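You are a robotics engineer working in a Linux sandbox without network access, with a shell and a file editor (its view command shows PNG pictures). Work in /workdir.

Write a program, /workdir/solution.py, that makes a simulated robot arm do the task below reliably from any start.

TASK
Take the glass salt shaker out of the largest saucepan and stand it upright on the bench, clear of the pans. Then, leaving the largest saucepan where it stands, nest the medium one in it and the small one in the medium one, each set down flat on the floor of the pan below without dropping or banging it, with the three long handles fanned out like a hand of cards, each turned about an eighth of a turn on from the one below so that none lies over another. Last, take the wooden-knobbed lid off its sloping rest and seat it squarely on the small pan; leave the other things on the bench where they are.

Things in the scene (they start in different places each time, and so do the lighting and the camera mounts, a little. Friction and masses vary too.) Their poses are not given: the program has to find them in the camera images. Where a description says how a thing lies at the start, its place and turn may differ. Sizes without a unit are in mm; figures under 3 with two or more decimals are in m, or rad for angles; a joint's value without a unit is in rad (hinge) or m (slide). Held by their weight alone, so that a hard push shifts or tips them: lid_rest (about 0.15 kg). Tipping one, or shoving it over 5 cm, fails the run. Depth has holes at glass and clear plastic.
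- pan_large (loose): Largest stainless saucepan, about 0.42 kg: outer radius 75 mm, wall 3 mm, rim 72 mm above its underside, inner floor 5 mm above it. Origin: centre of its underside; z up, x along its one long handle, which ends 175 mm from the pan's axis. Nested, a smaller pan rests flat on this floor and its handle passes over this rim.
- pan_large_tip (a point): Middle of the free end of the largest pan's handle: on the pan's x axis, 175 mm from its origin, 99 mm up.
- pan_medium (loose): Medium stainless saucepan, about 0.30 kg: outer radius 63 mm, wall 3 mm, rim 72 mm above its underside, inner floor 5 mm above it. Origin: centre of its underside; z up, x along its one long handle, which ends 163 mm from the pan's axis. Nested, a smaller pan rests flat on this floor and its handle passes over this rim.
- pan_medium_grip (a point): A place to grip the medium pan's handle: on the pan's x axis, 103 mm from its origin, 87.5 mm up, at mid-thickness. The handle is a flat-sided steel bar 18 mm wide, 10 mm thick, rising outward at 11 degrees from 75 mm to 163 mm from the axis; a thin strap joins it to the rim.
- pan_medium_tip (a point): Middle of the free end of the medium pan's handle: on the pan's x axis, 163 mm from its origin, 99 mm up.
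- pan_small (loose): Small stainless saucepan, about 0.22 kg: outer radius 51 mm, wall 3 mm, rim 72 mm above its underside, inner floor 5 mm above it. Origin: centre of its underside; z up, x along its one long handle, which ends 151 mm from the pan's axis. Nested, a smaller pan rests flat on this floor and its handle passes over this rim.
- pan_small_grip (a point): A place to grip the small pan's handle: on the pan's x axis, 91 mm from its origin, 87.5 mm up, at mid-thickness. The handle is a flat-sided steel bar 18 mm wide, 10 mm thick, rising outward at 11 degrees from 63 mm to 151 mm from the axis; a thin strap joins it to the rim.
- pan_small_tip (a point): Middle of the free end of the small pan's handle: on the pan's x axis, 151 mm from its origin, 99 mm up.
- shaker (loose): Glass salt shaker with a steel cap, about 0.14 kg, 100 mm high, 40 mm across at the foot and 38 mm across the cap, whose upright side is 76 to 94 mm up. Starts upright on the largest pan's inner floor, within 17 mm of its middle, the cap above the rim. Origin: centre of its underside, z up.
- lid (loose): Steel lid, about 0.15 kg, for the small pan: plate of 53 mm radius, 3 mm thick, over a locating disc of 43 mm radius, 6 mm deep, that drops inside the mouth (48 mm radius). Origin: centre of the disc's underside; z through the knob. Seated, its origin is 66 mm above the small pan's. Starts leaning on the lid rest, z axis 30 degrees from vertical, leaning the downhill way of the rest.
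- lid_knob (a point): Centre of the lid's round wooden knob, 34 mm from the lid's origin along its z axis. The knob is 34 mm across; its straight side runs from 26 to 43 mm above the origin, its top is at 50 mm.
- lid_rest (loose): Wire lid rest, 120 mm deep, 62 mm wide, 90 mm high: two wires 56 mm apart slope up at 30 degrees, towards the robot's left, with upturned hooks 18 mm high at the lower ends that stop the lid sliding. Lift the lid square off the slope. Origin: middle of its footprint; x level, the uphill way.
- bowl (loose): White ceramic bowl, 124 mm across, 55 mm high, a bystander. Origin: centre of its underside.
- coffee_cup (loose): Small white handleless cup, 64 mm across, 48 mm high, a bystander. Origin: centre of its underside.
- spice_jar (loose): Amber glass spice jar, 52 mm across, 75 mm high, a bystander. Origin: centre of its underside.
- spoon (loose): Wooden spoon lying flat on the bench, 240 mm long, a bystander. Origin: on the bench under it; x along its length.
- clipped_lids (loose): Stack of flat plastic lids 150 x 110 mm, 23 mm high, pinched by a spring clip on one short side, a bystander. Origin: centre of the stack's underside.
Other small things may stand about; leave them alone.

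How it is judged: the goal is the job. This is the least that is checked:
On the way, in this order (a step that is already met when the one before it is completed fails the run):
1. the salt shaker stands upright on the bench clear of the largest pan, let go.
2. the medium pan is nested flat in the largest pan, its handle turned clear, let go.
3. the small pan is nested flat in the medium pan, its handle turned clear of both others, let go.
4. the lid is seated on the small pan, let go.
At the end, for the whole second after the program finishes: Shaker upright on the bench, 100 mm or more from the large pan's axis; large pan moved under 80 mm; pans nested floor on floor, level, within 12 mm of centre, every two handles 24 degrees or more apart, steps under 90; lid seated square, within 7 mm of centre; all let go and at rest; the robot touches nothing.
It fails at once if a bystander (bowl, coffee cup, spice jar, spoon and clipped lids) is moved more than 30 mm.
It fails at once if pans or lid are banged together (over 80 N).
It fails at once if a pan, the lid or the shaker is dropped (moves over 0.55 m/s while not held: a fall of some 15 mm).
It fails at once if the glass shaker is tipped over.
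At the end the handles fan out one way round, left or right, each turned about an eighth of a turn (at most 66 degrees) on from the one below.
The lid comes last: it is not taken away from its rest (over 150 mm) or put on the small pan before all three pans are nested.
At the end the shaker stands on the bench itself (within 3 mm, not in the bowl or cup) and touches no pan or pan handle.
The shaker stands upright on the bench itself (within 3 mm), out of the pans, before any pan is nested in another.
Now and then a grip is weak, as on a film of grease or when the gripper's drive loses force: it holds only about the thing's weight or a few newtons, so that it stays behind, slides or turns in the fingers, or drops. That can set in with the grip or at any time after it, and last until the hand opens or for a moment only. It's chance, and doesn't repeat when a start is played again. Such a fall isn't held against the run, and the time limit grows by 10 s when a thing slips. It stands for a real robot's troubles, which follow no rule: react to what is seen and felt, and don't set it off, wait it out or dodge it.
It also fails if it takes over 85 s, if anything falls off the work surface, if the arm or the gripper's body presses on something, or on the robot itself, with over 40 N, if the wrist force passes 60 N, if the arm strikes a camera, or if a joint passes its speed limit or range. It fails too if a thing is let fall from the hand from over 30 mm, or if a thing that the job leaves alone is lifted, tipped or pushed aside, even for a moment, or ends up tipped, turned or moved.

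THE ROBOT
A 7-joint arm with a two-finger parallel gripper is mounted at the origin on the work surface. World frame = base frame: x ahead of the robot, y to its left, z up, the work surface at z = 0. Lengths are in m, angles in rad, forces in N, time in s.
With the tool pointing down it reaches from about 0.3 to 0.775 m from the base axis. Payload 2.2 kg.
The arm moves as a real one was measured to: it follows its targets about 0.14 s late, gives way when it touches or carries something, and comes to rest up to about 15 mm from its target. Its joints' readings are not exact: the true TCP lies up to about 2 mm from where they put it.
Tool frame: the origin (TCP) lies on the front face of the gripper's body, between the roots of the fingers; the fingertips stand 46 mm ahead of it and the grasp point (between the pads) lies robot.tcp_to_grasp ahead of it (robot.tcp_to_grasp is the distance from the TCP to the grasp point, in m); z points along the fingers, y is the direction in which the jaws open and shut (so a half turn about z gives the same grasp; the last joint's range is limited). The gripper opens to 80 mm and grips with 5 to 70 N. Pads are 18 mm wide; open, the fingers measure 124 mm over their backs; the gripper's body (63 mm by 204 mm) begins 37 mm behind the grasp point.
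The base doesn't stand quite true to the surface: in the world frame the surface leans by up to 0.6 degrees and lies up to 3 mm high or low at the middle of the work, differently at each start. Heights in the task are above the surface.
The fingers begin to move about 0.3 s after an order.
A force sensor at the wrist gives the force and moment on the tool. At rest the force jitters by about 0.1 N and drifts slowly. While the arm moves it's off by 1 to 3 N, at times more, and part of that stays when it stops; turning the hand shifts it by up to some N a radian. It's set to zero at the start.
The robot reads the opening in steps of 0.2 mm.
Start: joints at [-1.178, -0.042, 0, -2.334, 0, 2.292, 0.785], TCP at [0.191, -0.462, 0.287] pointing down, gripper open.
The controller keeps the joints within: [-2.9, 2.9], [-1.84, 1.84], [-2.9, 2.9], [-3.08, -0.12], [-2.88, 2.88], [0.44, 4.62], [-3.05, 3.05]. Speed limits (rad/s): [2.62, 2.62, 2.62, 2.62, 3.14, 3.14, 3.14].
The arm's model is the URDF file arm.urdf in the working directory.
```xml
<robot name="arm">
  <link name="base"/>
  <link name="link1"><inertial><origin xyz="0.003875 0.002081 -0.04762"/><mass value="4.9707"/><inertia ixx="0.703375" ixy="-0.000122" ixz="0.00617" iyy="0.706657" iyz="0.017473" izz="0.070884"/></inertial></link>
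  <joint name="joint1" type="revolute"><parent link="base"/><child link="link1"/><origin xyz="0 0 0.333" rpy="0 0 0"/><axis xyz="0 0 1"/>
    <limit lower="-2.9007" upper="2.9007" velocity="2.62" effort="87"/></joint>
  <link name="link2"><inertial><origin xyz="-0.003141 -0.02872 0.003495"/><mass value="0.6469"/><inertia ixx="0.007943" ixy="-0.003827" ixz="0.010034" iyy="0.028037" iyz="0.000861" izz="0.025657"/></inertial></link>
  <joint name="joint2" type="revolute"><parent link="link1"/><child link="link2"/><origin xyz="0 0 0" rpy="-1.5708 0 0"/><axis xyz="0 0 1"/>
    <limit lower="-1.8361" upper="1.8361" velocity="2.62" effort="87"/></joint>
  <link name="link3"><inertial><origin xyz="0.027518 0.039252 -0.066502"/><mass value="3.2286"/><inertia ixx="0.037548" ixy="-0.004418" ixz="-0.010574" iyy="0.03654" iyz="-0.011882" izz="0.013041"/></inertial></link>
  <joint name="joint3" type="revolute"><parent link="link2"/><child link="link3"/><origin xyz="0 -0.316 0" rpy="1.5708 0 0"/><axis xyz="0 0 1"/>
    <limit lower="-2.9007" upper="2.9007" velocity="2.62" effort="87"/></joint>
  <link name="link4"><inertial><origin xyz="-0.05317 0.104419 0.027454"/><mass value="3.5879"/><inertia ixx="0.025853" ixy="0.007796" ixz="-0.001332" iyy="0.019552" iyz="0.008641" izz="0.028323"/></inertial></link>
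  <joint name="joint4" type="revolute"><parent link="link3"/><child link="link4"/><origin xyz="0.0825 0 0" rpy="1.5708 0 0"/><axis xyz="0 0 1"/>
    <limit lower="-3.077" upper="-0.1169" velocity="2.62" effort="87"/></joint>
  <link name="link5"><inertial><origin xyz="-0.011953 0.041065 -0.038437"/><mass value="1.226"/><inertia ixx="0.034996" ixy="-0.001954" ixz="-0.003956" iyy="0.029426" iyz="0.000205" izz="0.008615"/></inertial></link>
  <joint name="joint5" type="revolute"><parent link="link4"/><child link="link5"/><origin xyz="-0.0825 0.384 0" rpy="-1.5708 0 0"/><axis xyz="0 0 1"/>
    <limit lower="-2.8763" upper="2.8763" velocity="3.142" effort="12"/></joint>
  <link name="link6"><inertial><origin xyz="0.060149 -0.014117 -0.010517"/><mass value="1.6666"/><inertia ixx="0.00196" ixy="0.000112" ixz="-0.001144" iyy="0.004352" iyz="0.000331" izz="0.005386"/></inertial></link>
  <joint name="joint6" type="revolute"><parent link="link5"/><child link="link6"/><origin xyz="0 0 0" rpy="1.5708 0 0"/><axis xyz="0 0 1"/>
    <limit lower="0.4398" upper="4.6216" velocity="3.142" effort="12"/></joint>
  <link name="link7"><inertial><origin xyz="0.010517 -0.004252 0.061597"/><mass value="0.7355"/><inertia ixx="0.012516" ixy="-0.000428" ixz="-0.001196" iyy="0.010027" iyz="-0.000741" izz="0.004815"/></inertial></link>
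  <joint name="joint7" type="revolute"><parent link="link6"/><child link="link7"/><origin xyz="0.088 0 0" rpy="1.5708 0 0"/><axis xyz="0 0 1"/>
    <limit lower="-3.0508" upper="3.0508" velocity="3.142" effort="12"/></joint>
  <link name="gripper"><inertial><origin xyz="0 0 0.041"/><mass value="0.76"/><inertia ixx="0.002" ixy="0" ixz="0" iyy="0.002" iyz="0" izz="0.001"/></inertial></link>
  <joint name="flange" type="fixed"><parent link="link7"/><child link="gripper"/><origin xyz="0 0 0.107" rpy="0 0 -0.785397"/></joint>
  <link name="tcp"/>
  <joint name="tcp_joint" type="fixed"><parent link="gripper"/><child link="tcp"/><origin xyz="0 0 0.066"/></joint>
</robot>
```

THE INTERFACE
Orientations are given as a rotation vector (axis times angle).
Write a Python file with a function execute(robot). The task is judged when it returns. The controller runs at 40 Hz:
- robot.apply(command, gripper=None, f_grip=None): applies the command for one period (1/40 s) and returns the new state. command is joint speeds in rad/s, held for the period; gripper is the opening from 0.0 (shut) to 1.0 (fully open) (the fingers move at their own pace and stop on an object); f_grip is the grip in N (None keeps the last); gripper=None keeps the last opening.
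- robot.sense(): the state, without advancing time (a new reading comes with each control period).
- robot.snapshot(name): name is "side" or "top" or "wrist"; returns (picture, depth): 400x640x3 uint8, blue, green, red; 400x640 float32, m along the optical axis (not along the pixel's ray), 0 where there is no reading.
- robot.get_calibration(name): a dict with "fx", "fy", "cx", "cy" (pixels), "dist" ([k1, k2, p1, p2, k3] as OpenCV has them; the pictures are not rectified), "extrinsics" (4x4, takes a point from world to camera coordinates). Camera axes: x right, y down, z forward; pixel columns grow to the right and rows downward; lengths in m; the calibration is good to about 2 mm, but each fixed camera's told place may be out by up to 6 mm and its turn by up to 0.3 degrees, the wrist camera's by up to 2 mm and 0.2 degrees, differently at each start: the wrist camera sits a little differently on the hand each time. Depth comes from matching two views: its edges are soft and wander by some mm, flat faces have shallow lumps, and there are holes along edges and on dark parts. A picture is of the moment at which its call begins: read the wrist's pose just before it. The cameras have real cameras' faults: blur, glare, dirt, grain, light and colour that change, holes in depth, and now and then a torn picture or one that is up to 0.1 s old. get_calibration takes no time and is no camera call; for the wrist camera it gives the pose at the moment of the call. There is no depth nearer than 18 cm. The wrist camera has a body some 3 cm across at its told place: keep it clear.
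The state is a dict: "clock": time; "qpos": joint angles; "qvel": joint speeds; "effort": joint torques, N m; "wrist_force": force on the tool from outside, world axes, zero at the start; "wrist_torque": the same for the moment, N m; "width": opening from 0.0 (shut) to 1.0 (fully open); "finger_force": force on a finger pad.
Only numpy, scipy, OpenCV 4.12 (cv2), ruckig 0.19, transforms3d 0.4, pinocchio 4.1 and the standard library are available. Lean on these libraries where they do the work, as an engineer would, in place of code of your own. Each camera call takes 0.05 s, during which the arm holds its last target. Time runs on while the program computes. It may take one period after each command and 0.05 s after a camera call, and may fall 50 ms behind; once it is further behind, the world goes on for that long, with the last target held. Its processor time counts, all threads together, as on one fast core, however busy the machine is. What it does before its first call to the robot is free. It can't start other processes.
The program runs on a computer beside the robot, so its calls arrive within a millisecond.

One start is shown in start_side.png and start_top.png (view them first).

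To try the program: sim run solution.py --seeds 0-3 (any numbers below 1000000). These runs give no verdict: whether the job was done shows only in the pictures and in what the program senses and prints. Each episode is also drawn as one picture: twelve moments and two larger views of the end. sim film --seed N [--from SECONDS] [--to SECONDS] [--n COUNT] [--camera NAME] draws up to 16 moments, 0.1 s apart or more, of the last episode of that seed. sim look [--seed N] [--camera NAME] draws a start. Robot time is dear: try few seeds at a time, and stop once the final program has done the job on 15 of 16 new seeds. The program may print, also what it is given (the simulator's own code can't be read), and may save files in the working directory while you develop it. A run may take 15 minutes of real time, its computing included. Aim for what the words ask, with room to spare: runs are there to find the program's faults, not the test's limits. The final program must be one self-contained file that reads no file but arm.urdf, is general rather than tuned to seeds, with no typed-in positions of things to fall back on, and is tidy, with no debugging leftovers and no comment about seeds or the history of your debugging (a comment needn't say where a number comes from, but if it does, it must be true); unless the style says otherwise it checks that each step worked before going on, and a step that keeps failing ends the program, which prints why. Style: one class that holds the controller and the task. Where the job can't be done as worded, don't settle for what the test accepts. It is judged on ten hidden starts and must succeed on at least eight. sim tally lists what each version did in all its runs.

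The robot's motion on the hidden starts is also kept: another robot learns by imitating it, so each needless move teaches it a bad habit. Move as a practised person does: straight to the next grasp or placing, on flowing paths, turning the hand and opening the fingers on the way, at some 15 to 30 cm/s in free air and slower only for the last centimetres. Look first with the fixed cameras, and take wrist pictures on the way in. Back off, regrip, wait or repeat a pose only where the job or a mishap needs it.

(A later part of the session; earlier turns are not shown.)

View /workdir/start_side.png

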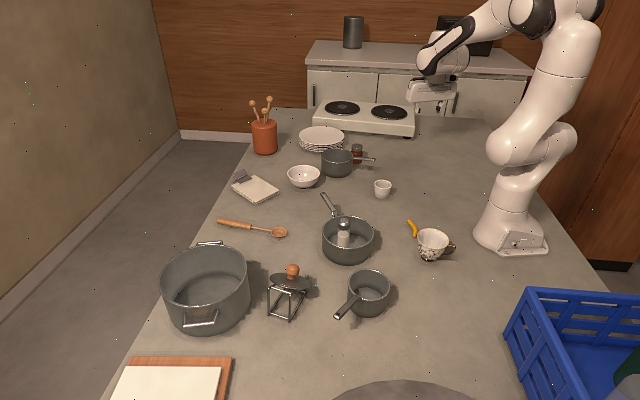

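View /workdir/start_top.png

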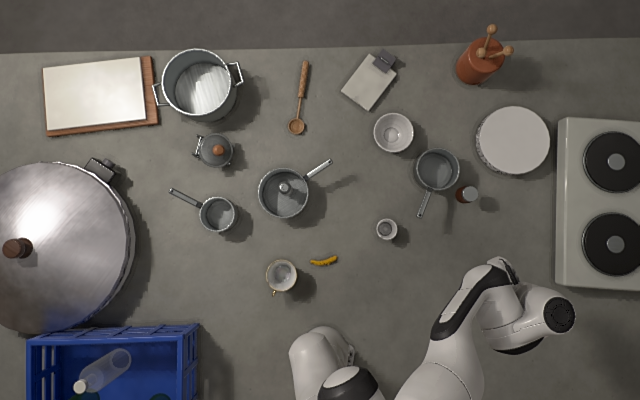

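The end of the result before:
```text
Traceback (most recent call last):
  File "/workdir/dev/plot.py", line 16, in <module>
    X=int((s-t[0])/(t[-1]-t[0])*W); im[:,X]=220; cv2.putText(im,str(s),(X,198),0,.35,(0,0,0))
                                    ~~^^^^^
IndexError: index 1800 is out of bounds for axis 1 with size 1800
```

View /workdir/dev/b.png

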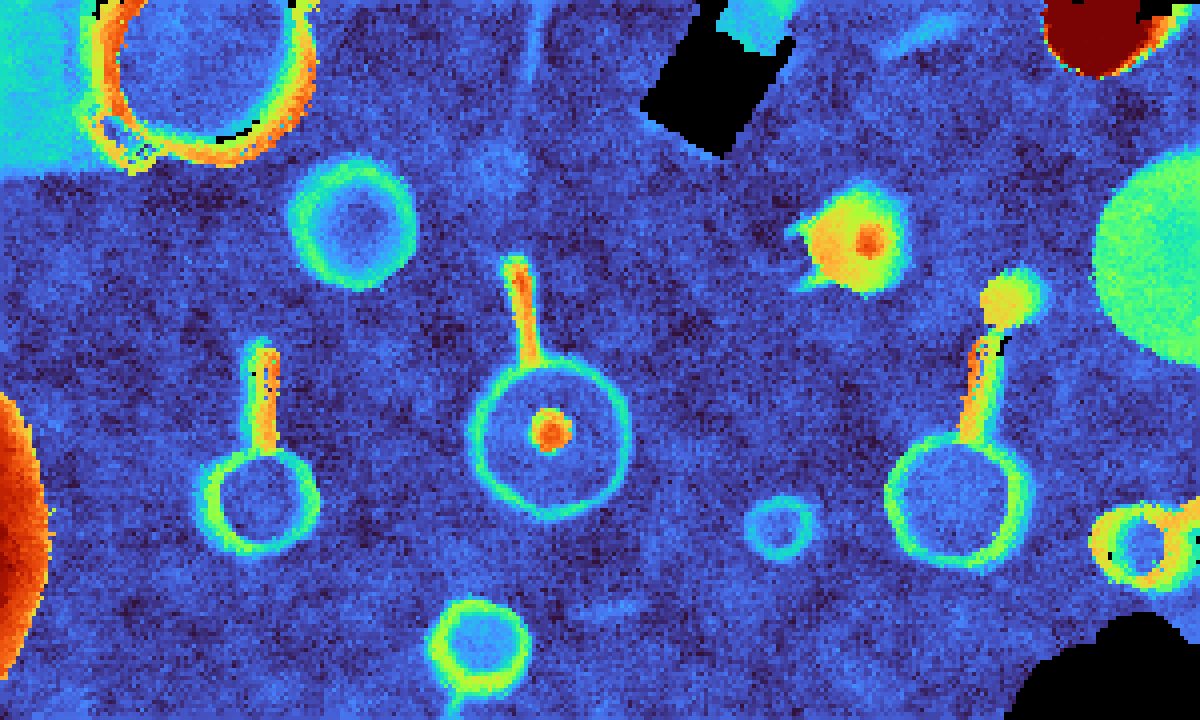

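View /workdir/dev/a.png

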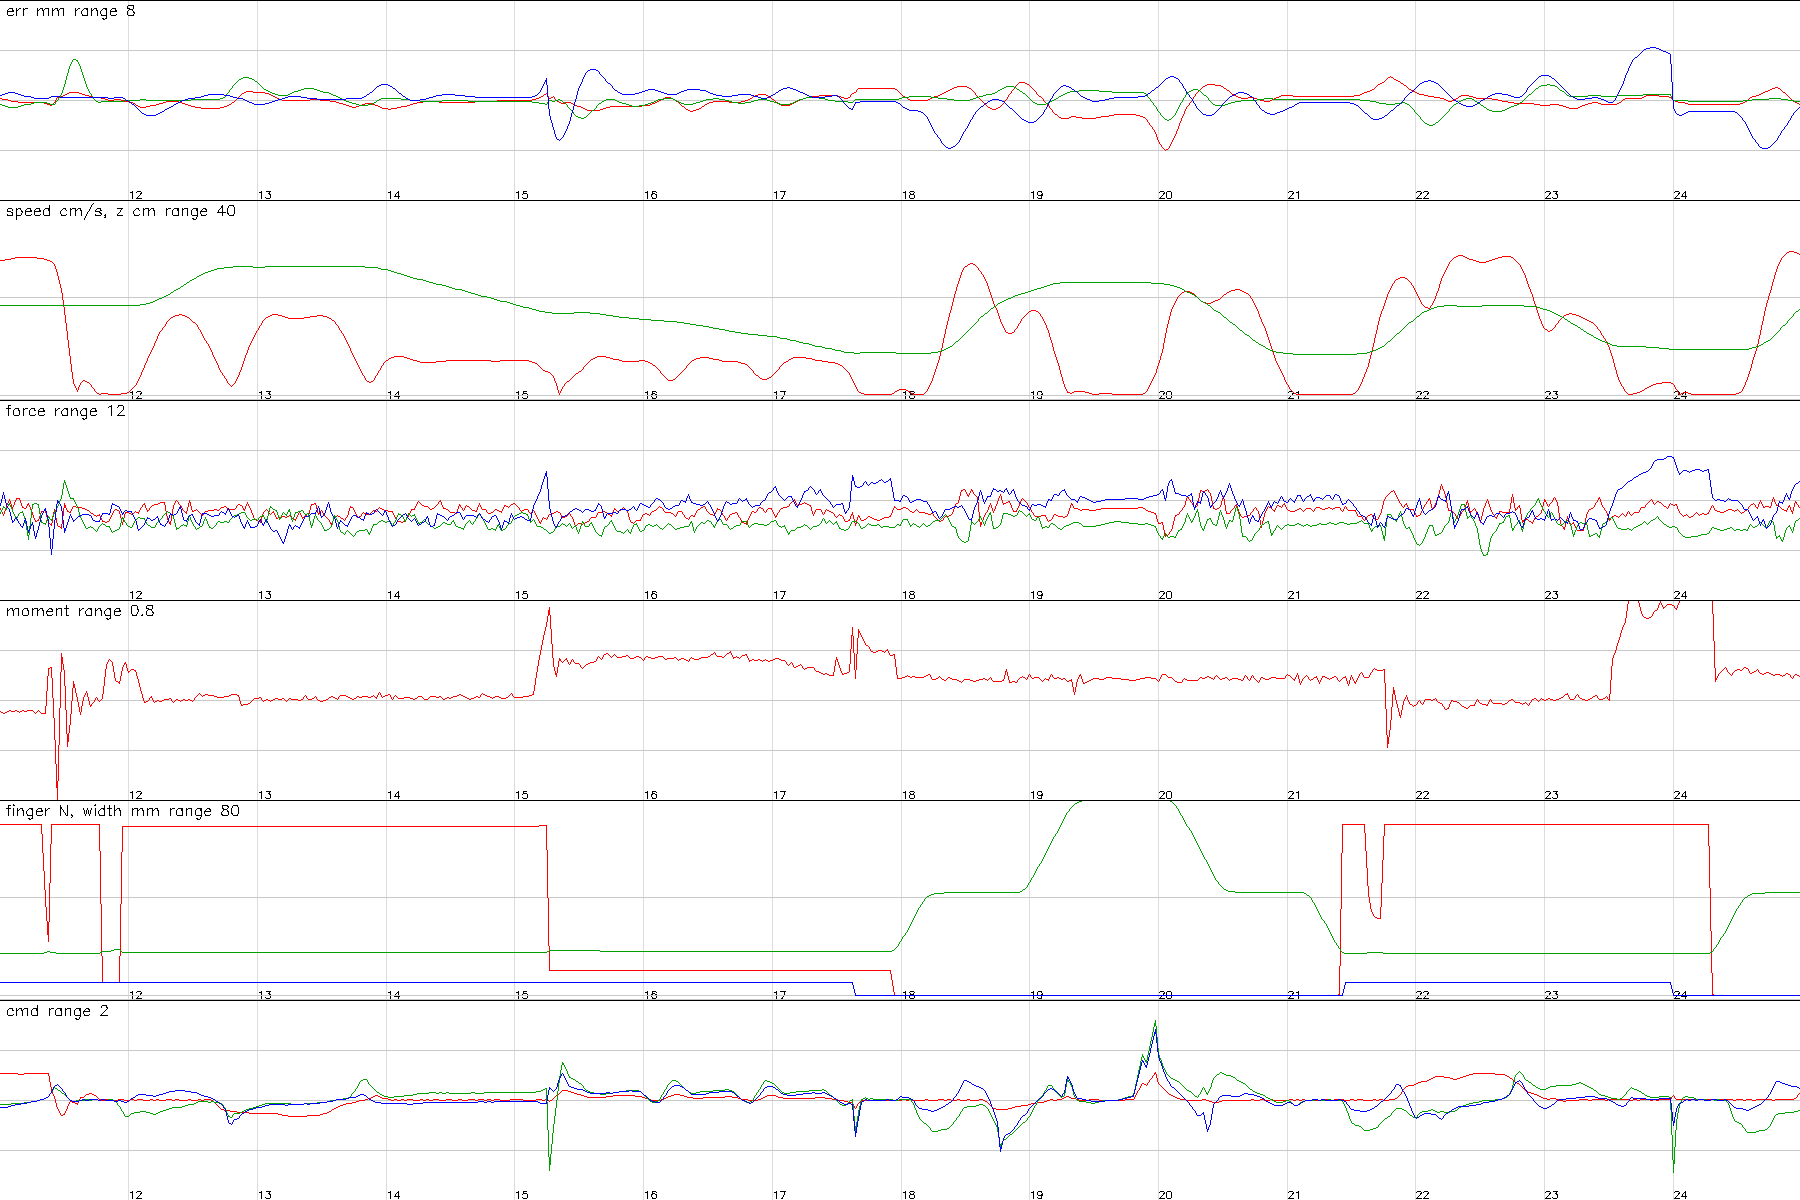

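```bash
cd /workdir; sed -i 's/X=int((s-t\[0\])\/(t\[-1\]-t\[0\])\*W)/X=int((s-t[0])\/(t[-1]-t[0])*(W-1))/' dev/plot.py; python3 dev/plot.py 16 9 28; sim film --seed 5 --from 11.2 --to 17.2 --n 16 --camera side; sim film --seed 5 --from 11.2 --to 17.2 --n 16 --camera wrist; cat > dev/dips.py <<'E'
import sys,pickle,numpy as np,os
for k in sys.argv[1:]:
    if not os.path.getsize(f'runs/r{k}.pkl'): continue
    log=pickle.load(open(f'runs/r{k}.pkl','rb'))['log']; last=-9; n=0
    for i,s in enumerate(log):
        if s['held'] and not log[i-1]['held']: t0=s['clock']; n+=1
        F=70 if s['held'] and 'pan' in s['held'] else 40
        if s['held'] and s['finger_force']<.9*F:
            if s['clock']-last>.2: print(k,s['held'],round(s['clock'],2),'after',round(s['clock']-t0,2),[round(x['finger_force']) for x in log[i:i+10]])
            last=s['clock']
    print(k,'grips',n)
E
python3 dev/dips.py 0 5 6 7 8 9 10 11 13 14 15 16
```

View /workdir/dev/a.png

View /workdir/pics/part_6_5.png

View /workdir/pics/part_7_5.png

```text
picture: /workdir/pics/part_6_5.png
picture: /workdir/pics/part_7_5.png
0 grips 4
5 grips 4
6 grips 4
7 grips 4
8 medium pan 10.71 after 1.35 [31, 21, 70, 70, 70, 70, 70, 70, 70, 70]
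8 grips 5
9 grips 1
10 shaker 4.53 after 0.3 [3, 0, 0, 0, 0, 0, 0, 0, 0, 0]
10 small pan 22.64 after 1.23 [5, 5, 5, 5, 5, 5, 5, 5, 5, 5]
10 grips 4
11 medium pan 11.35 after 1.3 [0, 0, 0, 0, 0, 0, 0, 0, 0, 0]
11 lid 29.36 after 1.0 [5, 5, 5, 5, 5, 5, 5, 5, 5, 5]
11 grips 6
13 medium pan 10.2 after 0.0 [5, 5, 5, 5, 5, 5, 5, 5, 5, 5]
13 lid 31.3 after 1.6 [1, 0, 0, 0, 0, 0, 0, 0, 0, 0]
13 grips 6
14 medium pan 11.35 after 1.45 [39, 22, 70, 70, 70, 70, 70, 70, 70, 70]
14 medium pan 11.8 after 1.9 [5, 5, 5, 5, 5, 5, 69, 69, 69, 69]
14 medium pan 15.28 after 5.38 [10, 10, 10, 10, 10, 10, 10, 10, 10, 10]
14 medium pan 21.63 after 0.17 [41, 34, 32, 31, 31, 70, 70, 70, 70, 70]
14 small pan 29.16 after 1.73 [0, 0, 0, 0, 0, 0, 0, 0, 0, 0]
14 grips 5
15 medium pan 11.05 after 1.0 [5, 5, 5, 5, 5, 5, 5, 5, 5, 5]
15 lid 36.88 after 2.3 [1, 0, 0, 0, 0, 0, 0, 0, 0, 0]
15 grips 5
16 medium pan 10.59 after 1.12 [5, 5, 5, 5, 5, 70, 70, 70, 59, 45]
16 medium pan 12.57 after 3.1 [10, 10, 10, 10, 10, 10, 10, 10, 10, 10]
16 medium pan 25.8 after 0.45 [42, 31, 27, 70, 70, 70, 70, 70, 70, 70]
16 medium pan 27.75 after 2.4 [10, 10, 10, 10, 10, 10, 10, 10, 10, 10]
16 small pan 40.1 after 1.2 [5, 5, 5, 5, 5, 5, 5, 5, 5, 5]
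16 grips 7
```

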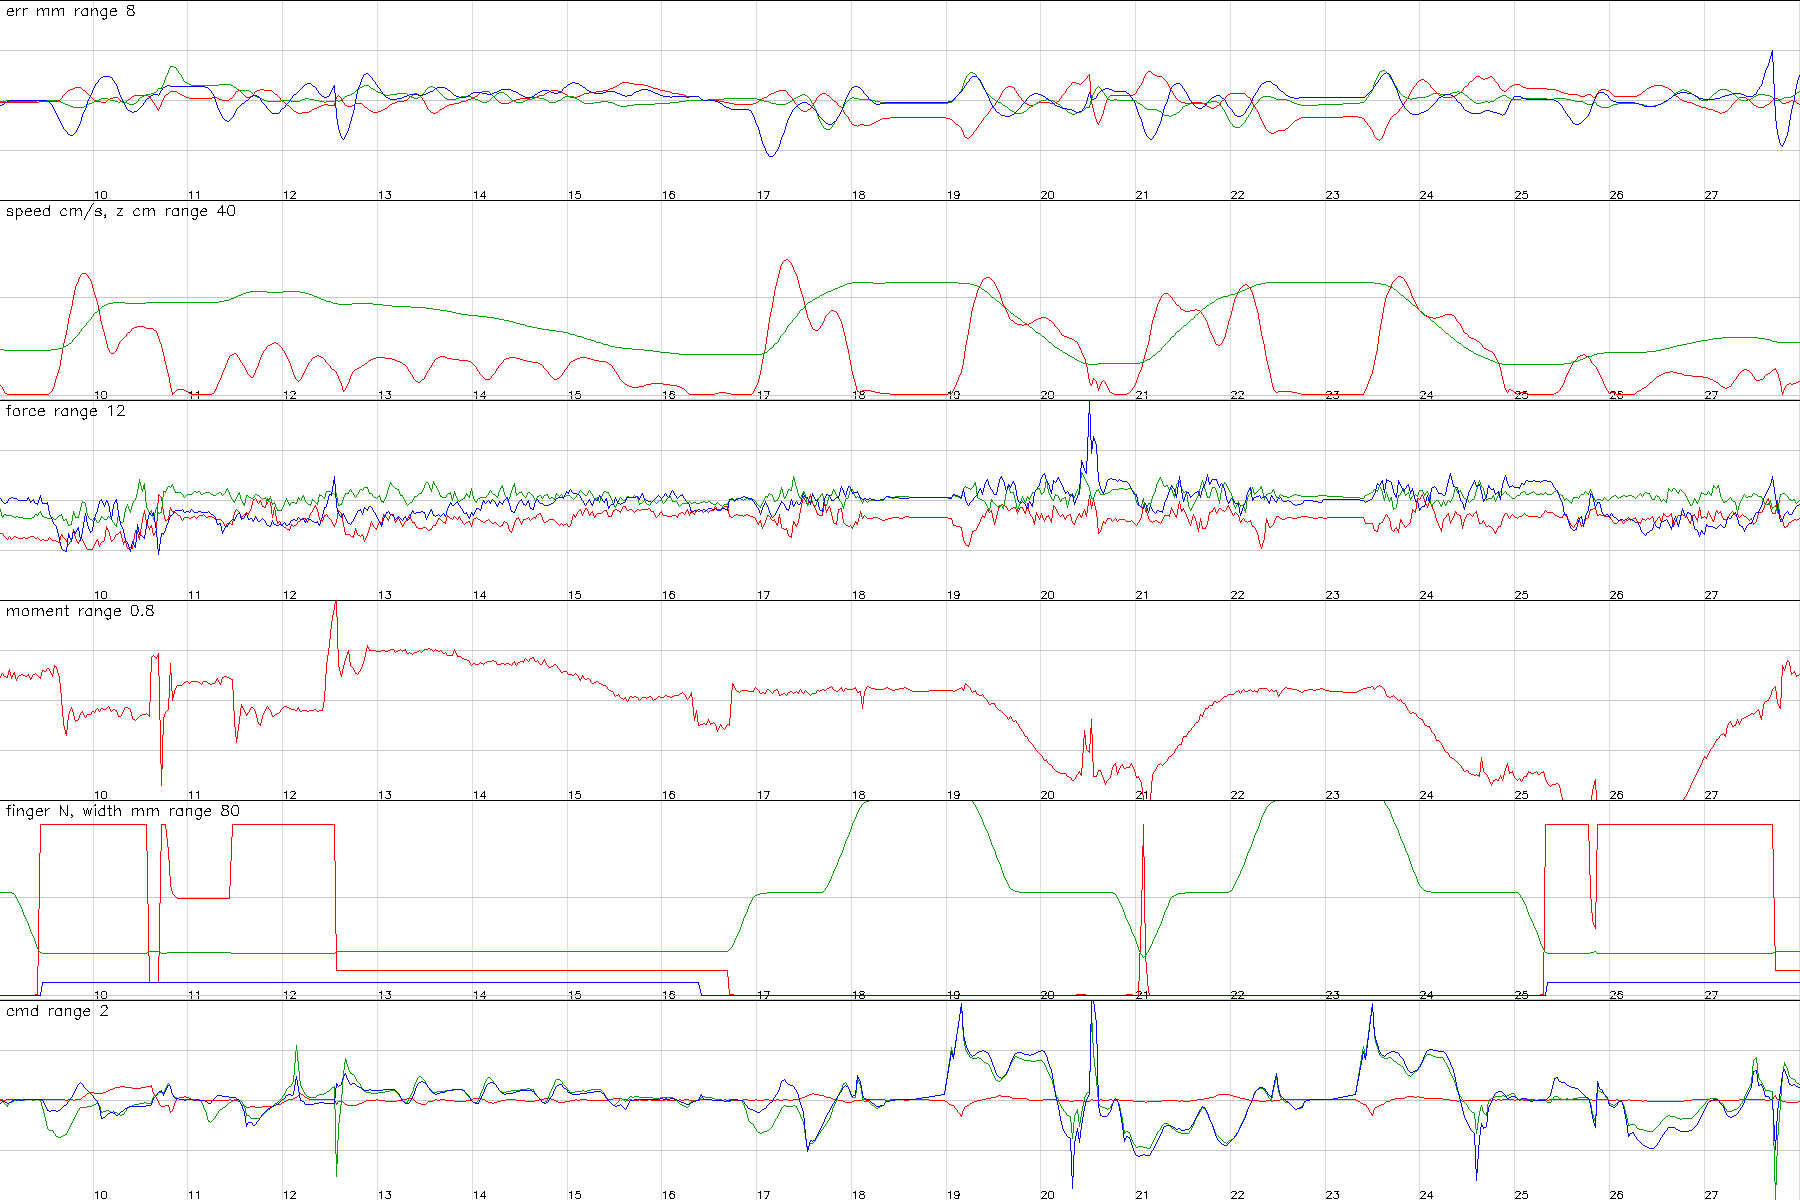

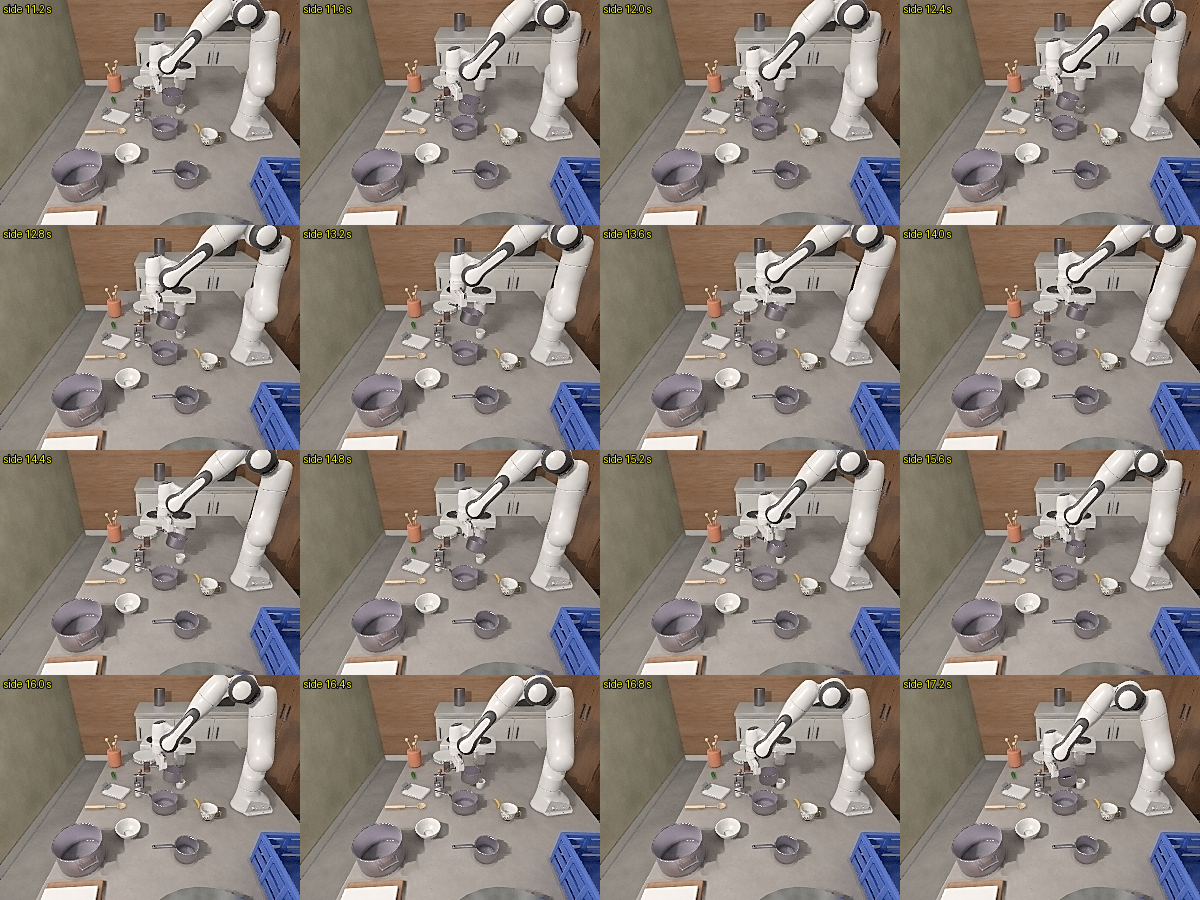

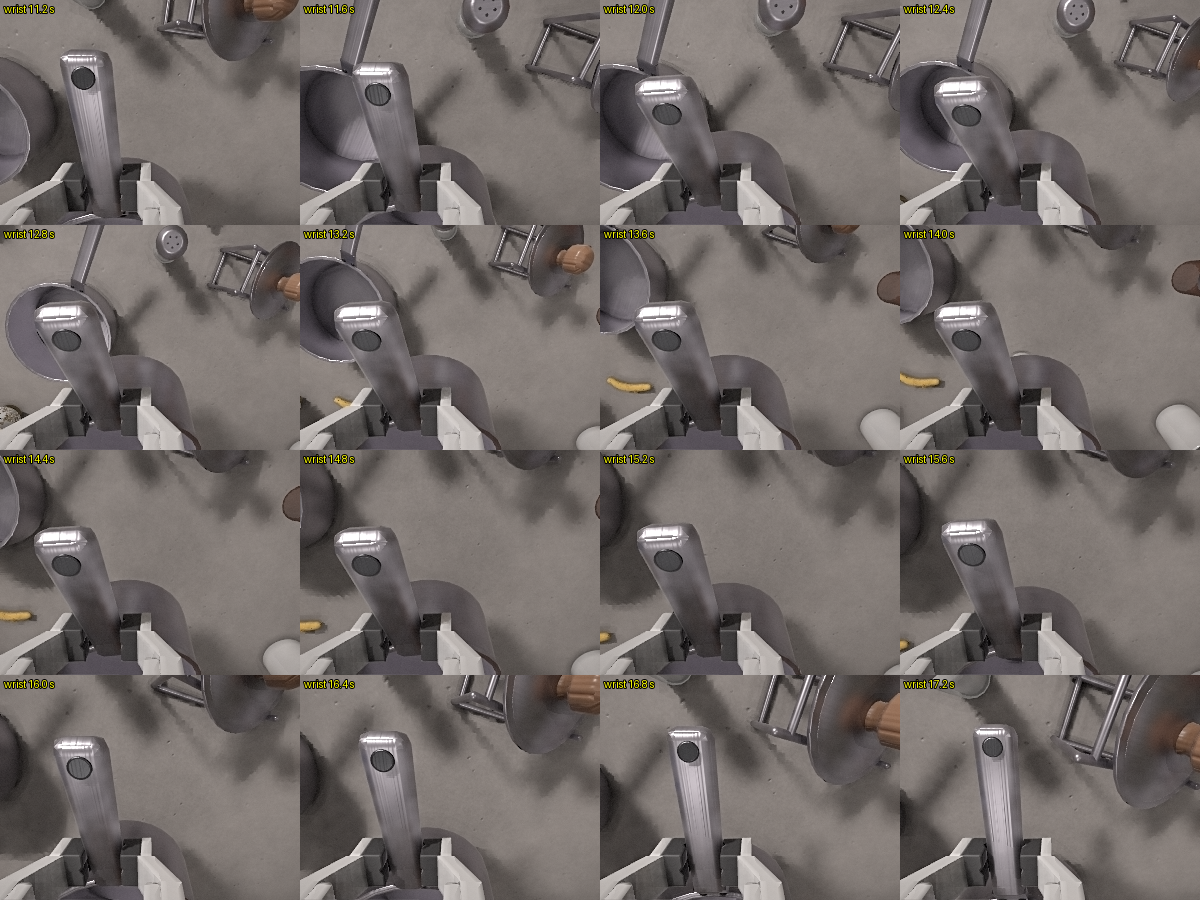

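```bash
cd /workdir; cat > dev/droop_tail.py <<'E'

def execute(robot):
    import pickle,os
    c=PanNester(robot); c.survey(); out=[]; c.fan=.8
    c.go(c.view_pose(c.hand_for(c.large.pose,Hold(np.array([0,0,.09]),-c.large.pose[3],0)))); c.until(lambda:not c.legs); c.align_maps(c.measure([c.large]))
    for pan,k in ((c.medium,0),(c.small,1)):
      for flip in (0,1):
        c.tick()
        hold=min((Hold(pan.grips[0],np.pi*(flip+2*j),0.) for j in (-2,-1,0,1)),key=lambda h:c.stretch(c.hand_for(pan.pose,h)))
        c.opening=.042; c.go(c.view_pose(c.hand_for(pan.pose,hold))); c.pick(pan,hold); c.secure(pan); g=c.picked_at.copy()
        for n in ((0,2,3) if flip==k else (0,3,4)):
            c.go(np.r_[g[:2],.23,g[3:]]); c.until(lambda:not c.legs)
            c.grip_force=5
            for i in range(n): c.tick()
            c.grip_force=70; c.until(lambda:0,timeout=.2)
            v=c.wrist_view(); h=c.hand_pose(); 
            if n:
                free=np.median(c.lifts); c.go(g,(.09,.5)); c.until(lambda:not c.legs or c.lifts[-1]-free>3.5); c.halt()
            out.append((pan.name,tuple(hold),h,v[0],v[1],c.rest[2]-g[2] if n else 0,robot.snapshot('wrist')[0] if 0 else None))
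        c.grip_force=10; c.go(g,SEEK); c.until(lambda:not c.legs); c.let_go(pan); c.withdraw(pan); c.until(lambda:not c.legs); c.search(pan,c.wrist_view())
    pickle.dump(out,open('data/droop.pkl','wb'))
E
cat solution.py dev/droop_tail.py > dev/droop.py; sim run dev/droop.py --seeds 3-3; cat > dev/t8.py <<'E'
import pickle,numpy as np,cv2
from util import col
out=pickle.load(open('data/droop.pkl','rb')); ims=[]
for n,hold,h,cam,D,e,_ in out:
    R=.063 if n[0]=='m' else .051; d,z=hold[0][0]+R,hold[0][2]; L=np.hypot(d,z); th=np.degrees(np.arcsin(min(1,(z+e)/L))-np.arctan2(z,d)); print(n,round(np.cos(hold[1])),round(e*1e3,1),round(th,1))
    ims.append(cv2.resize(col(D,D>0,.18,.36),None,fx=.7,fy=.7))
cv2.imwrite('dev/a.png',np.vstack([np.hstack(ims[i:i+3]) for i in range(0,12,3)]))
E
python3 dev/t8.py
```

View /workdir/dev/a.png

```text
seed 3: stopped at 8.51 s: the program stopped with an error, or used up its computing time (8.51 s, 0.36 s of it while the program computed)
  peaks (forces smoothed over 0.04 s; joint_speed as a share of its limit): {'wrist_N': 1.48, 'joint_speed': 0.54}
  printed:
    Traceback (most recent call last):
      File "/workdir/dev/droop.py", line 1171, in execute
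        c.opening=.042; c.go(c.view_pose(c.hand_for(pan.pose,hold))); c.pick(pan,hold); c.secure(pan); g=c.picked_at.copy()
                                                                      ~~~~~~^^^^^^^^^^
      File "/workdir/dev/droop.py", line 919, in pick
        raise Mishap(thing, "needs another grip")
    program.Mishap: the medium pan needs another grip
seed 3 drawn, picture: /workdir/pics/film_29_3.png
1 run
Traceback (most recent call last):
  File "/workdir/dev/t8.py", line 3, in <module>
    out=pickle.load(open('data/droop.pkl','rb')); ims=[]
                    ~~~~^^^^^^^^^^^^^^^^^^^^^^^
FileNotFoundError: [Errno 2] No such file or directory: 'data/droop.pkl'
```

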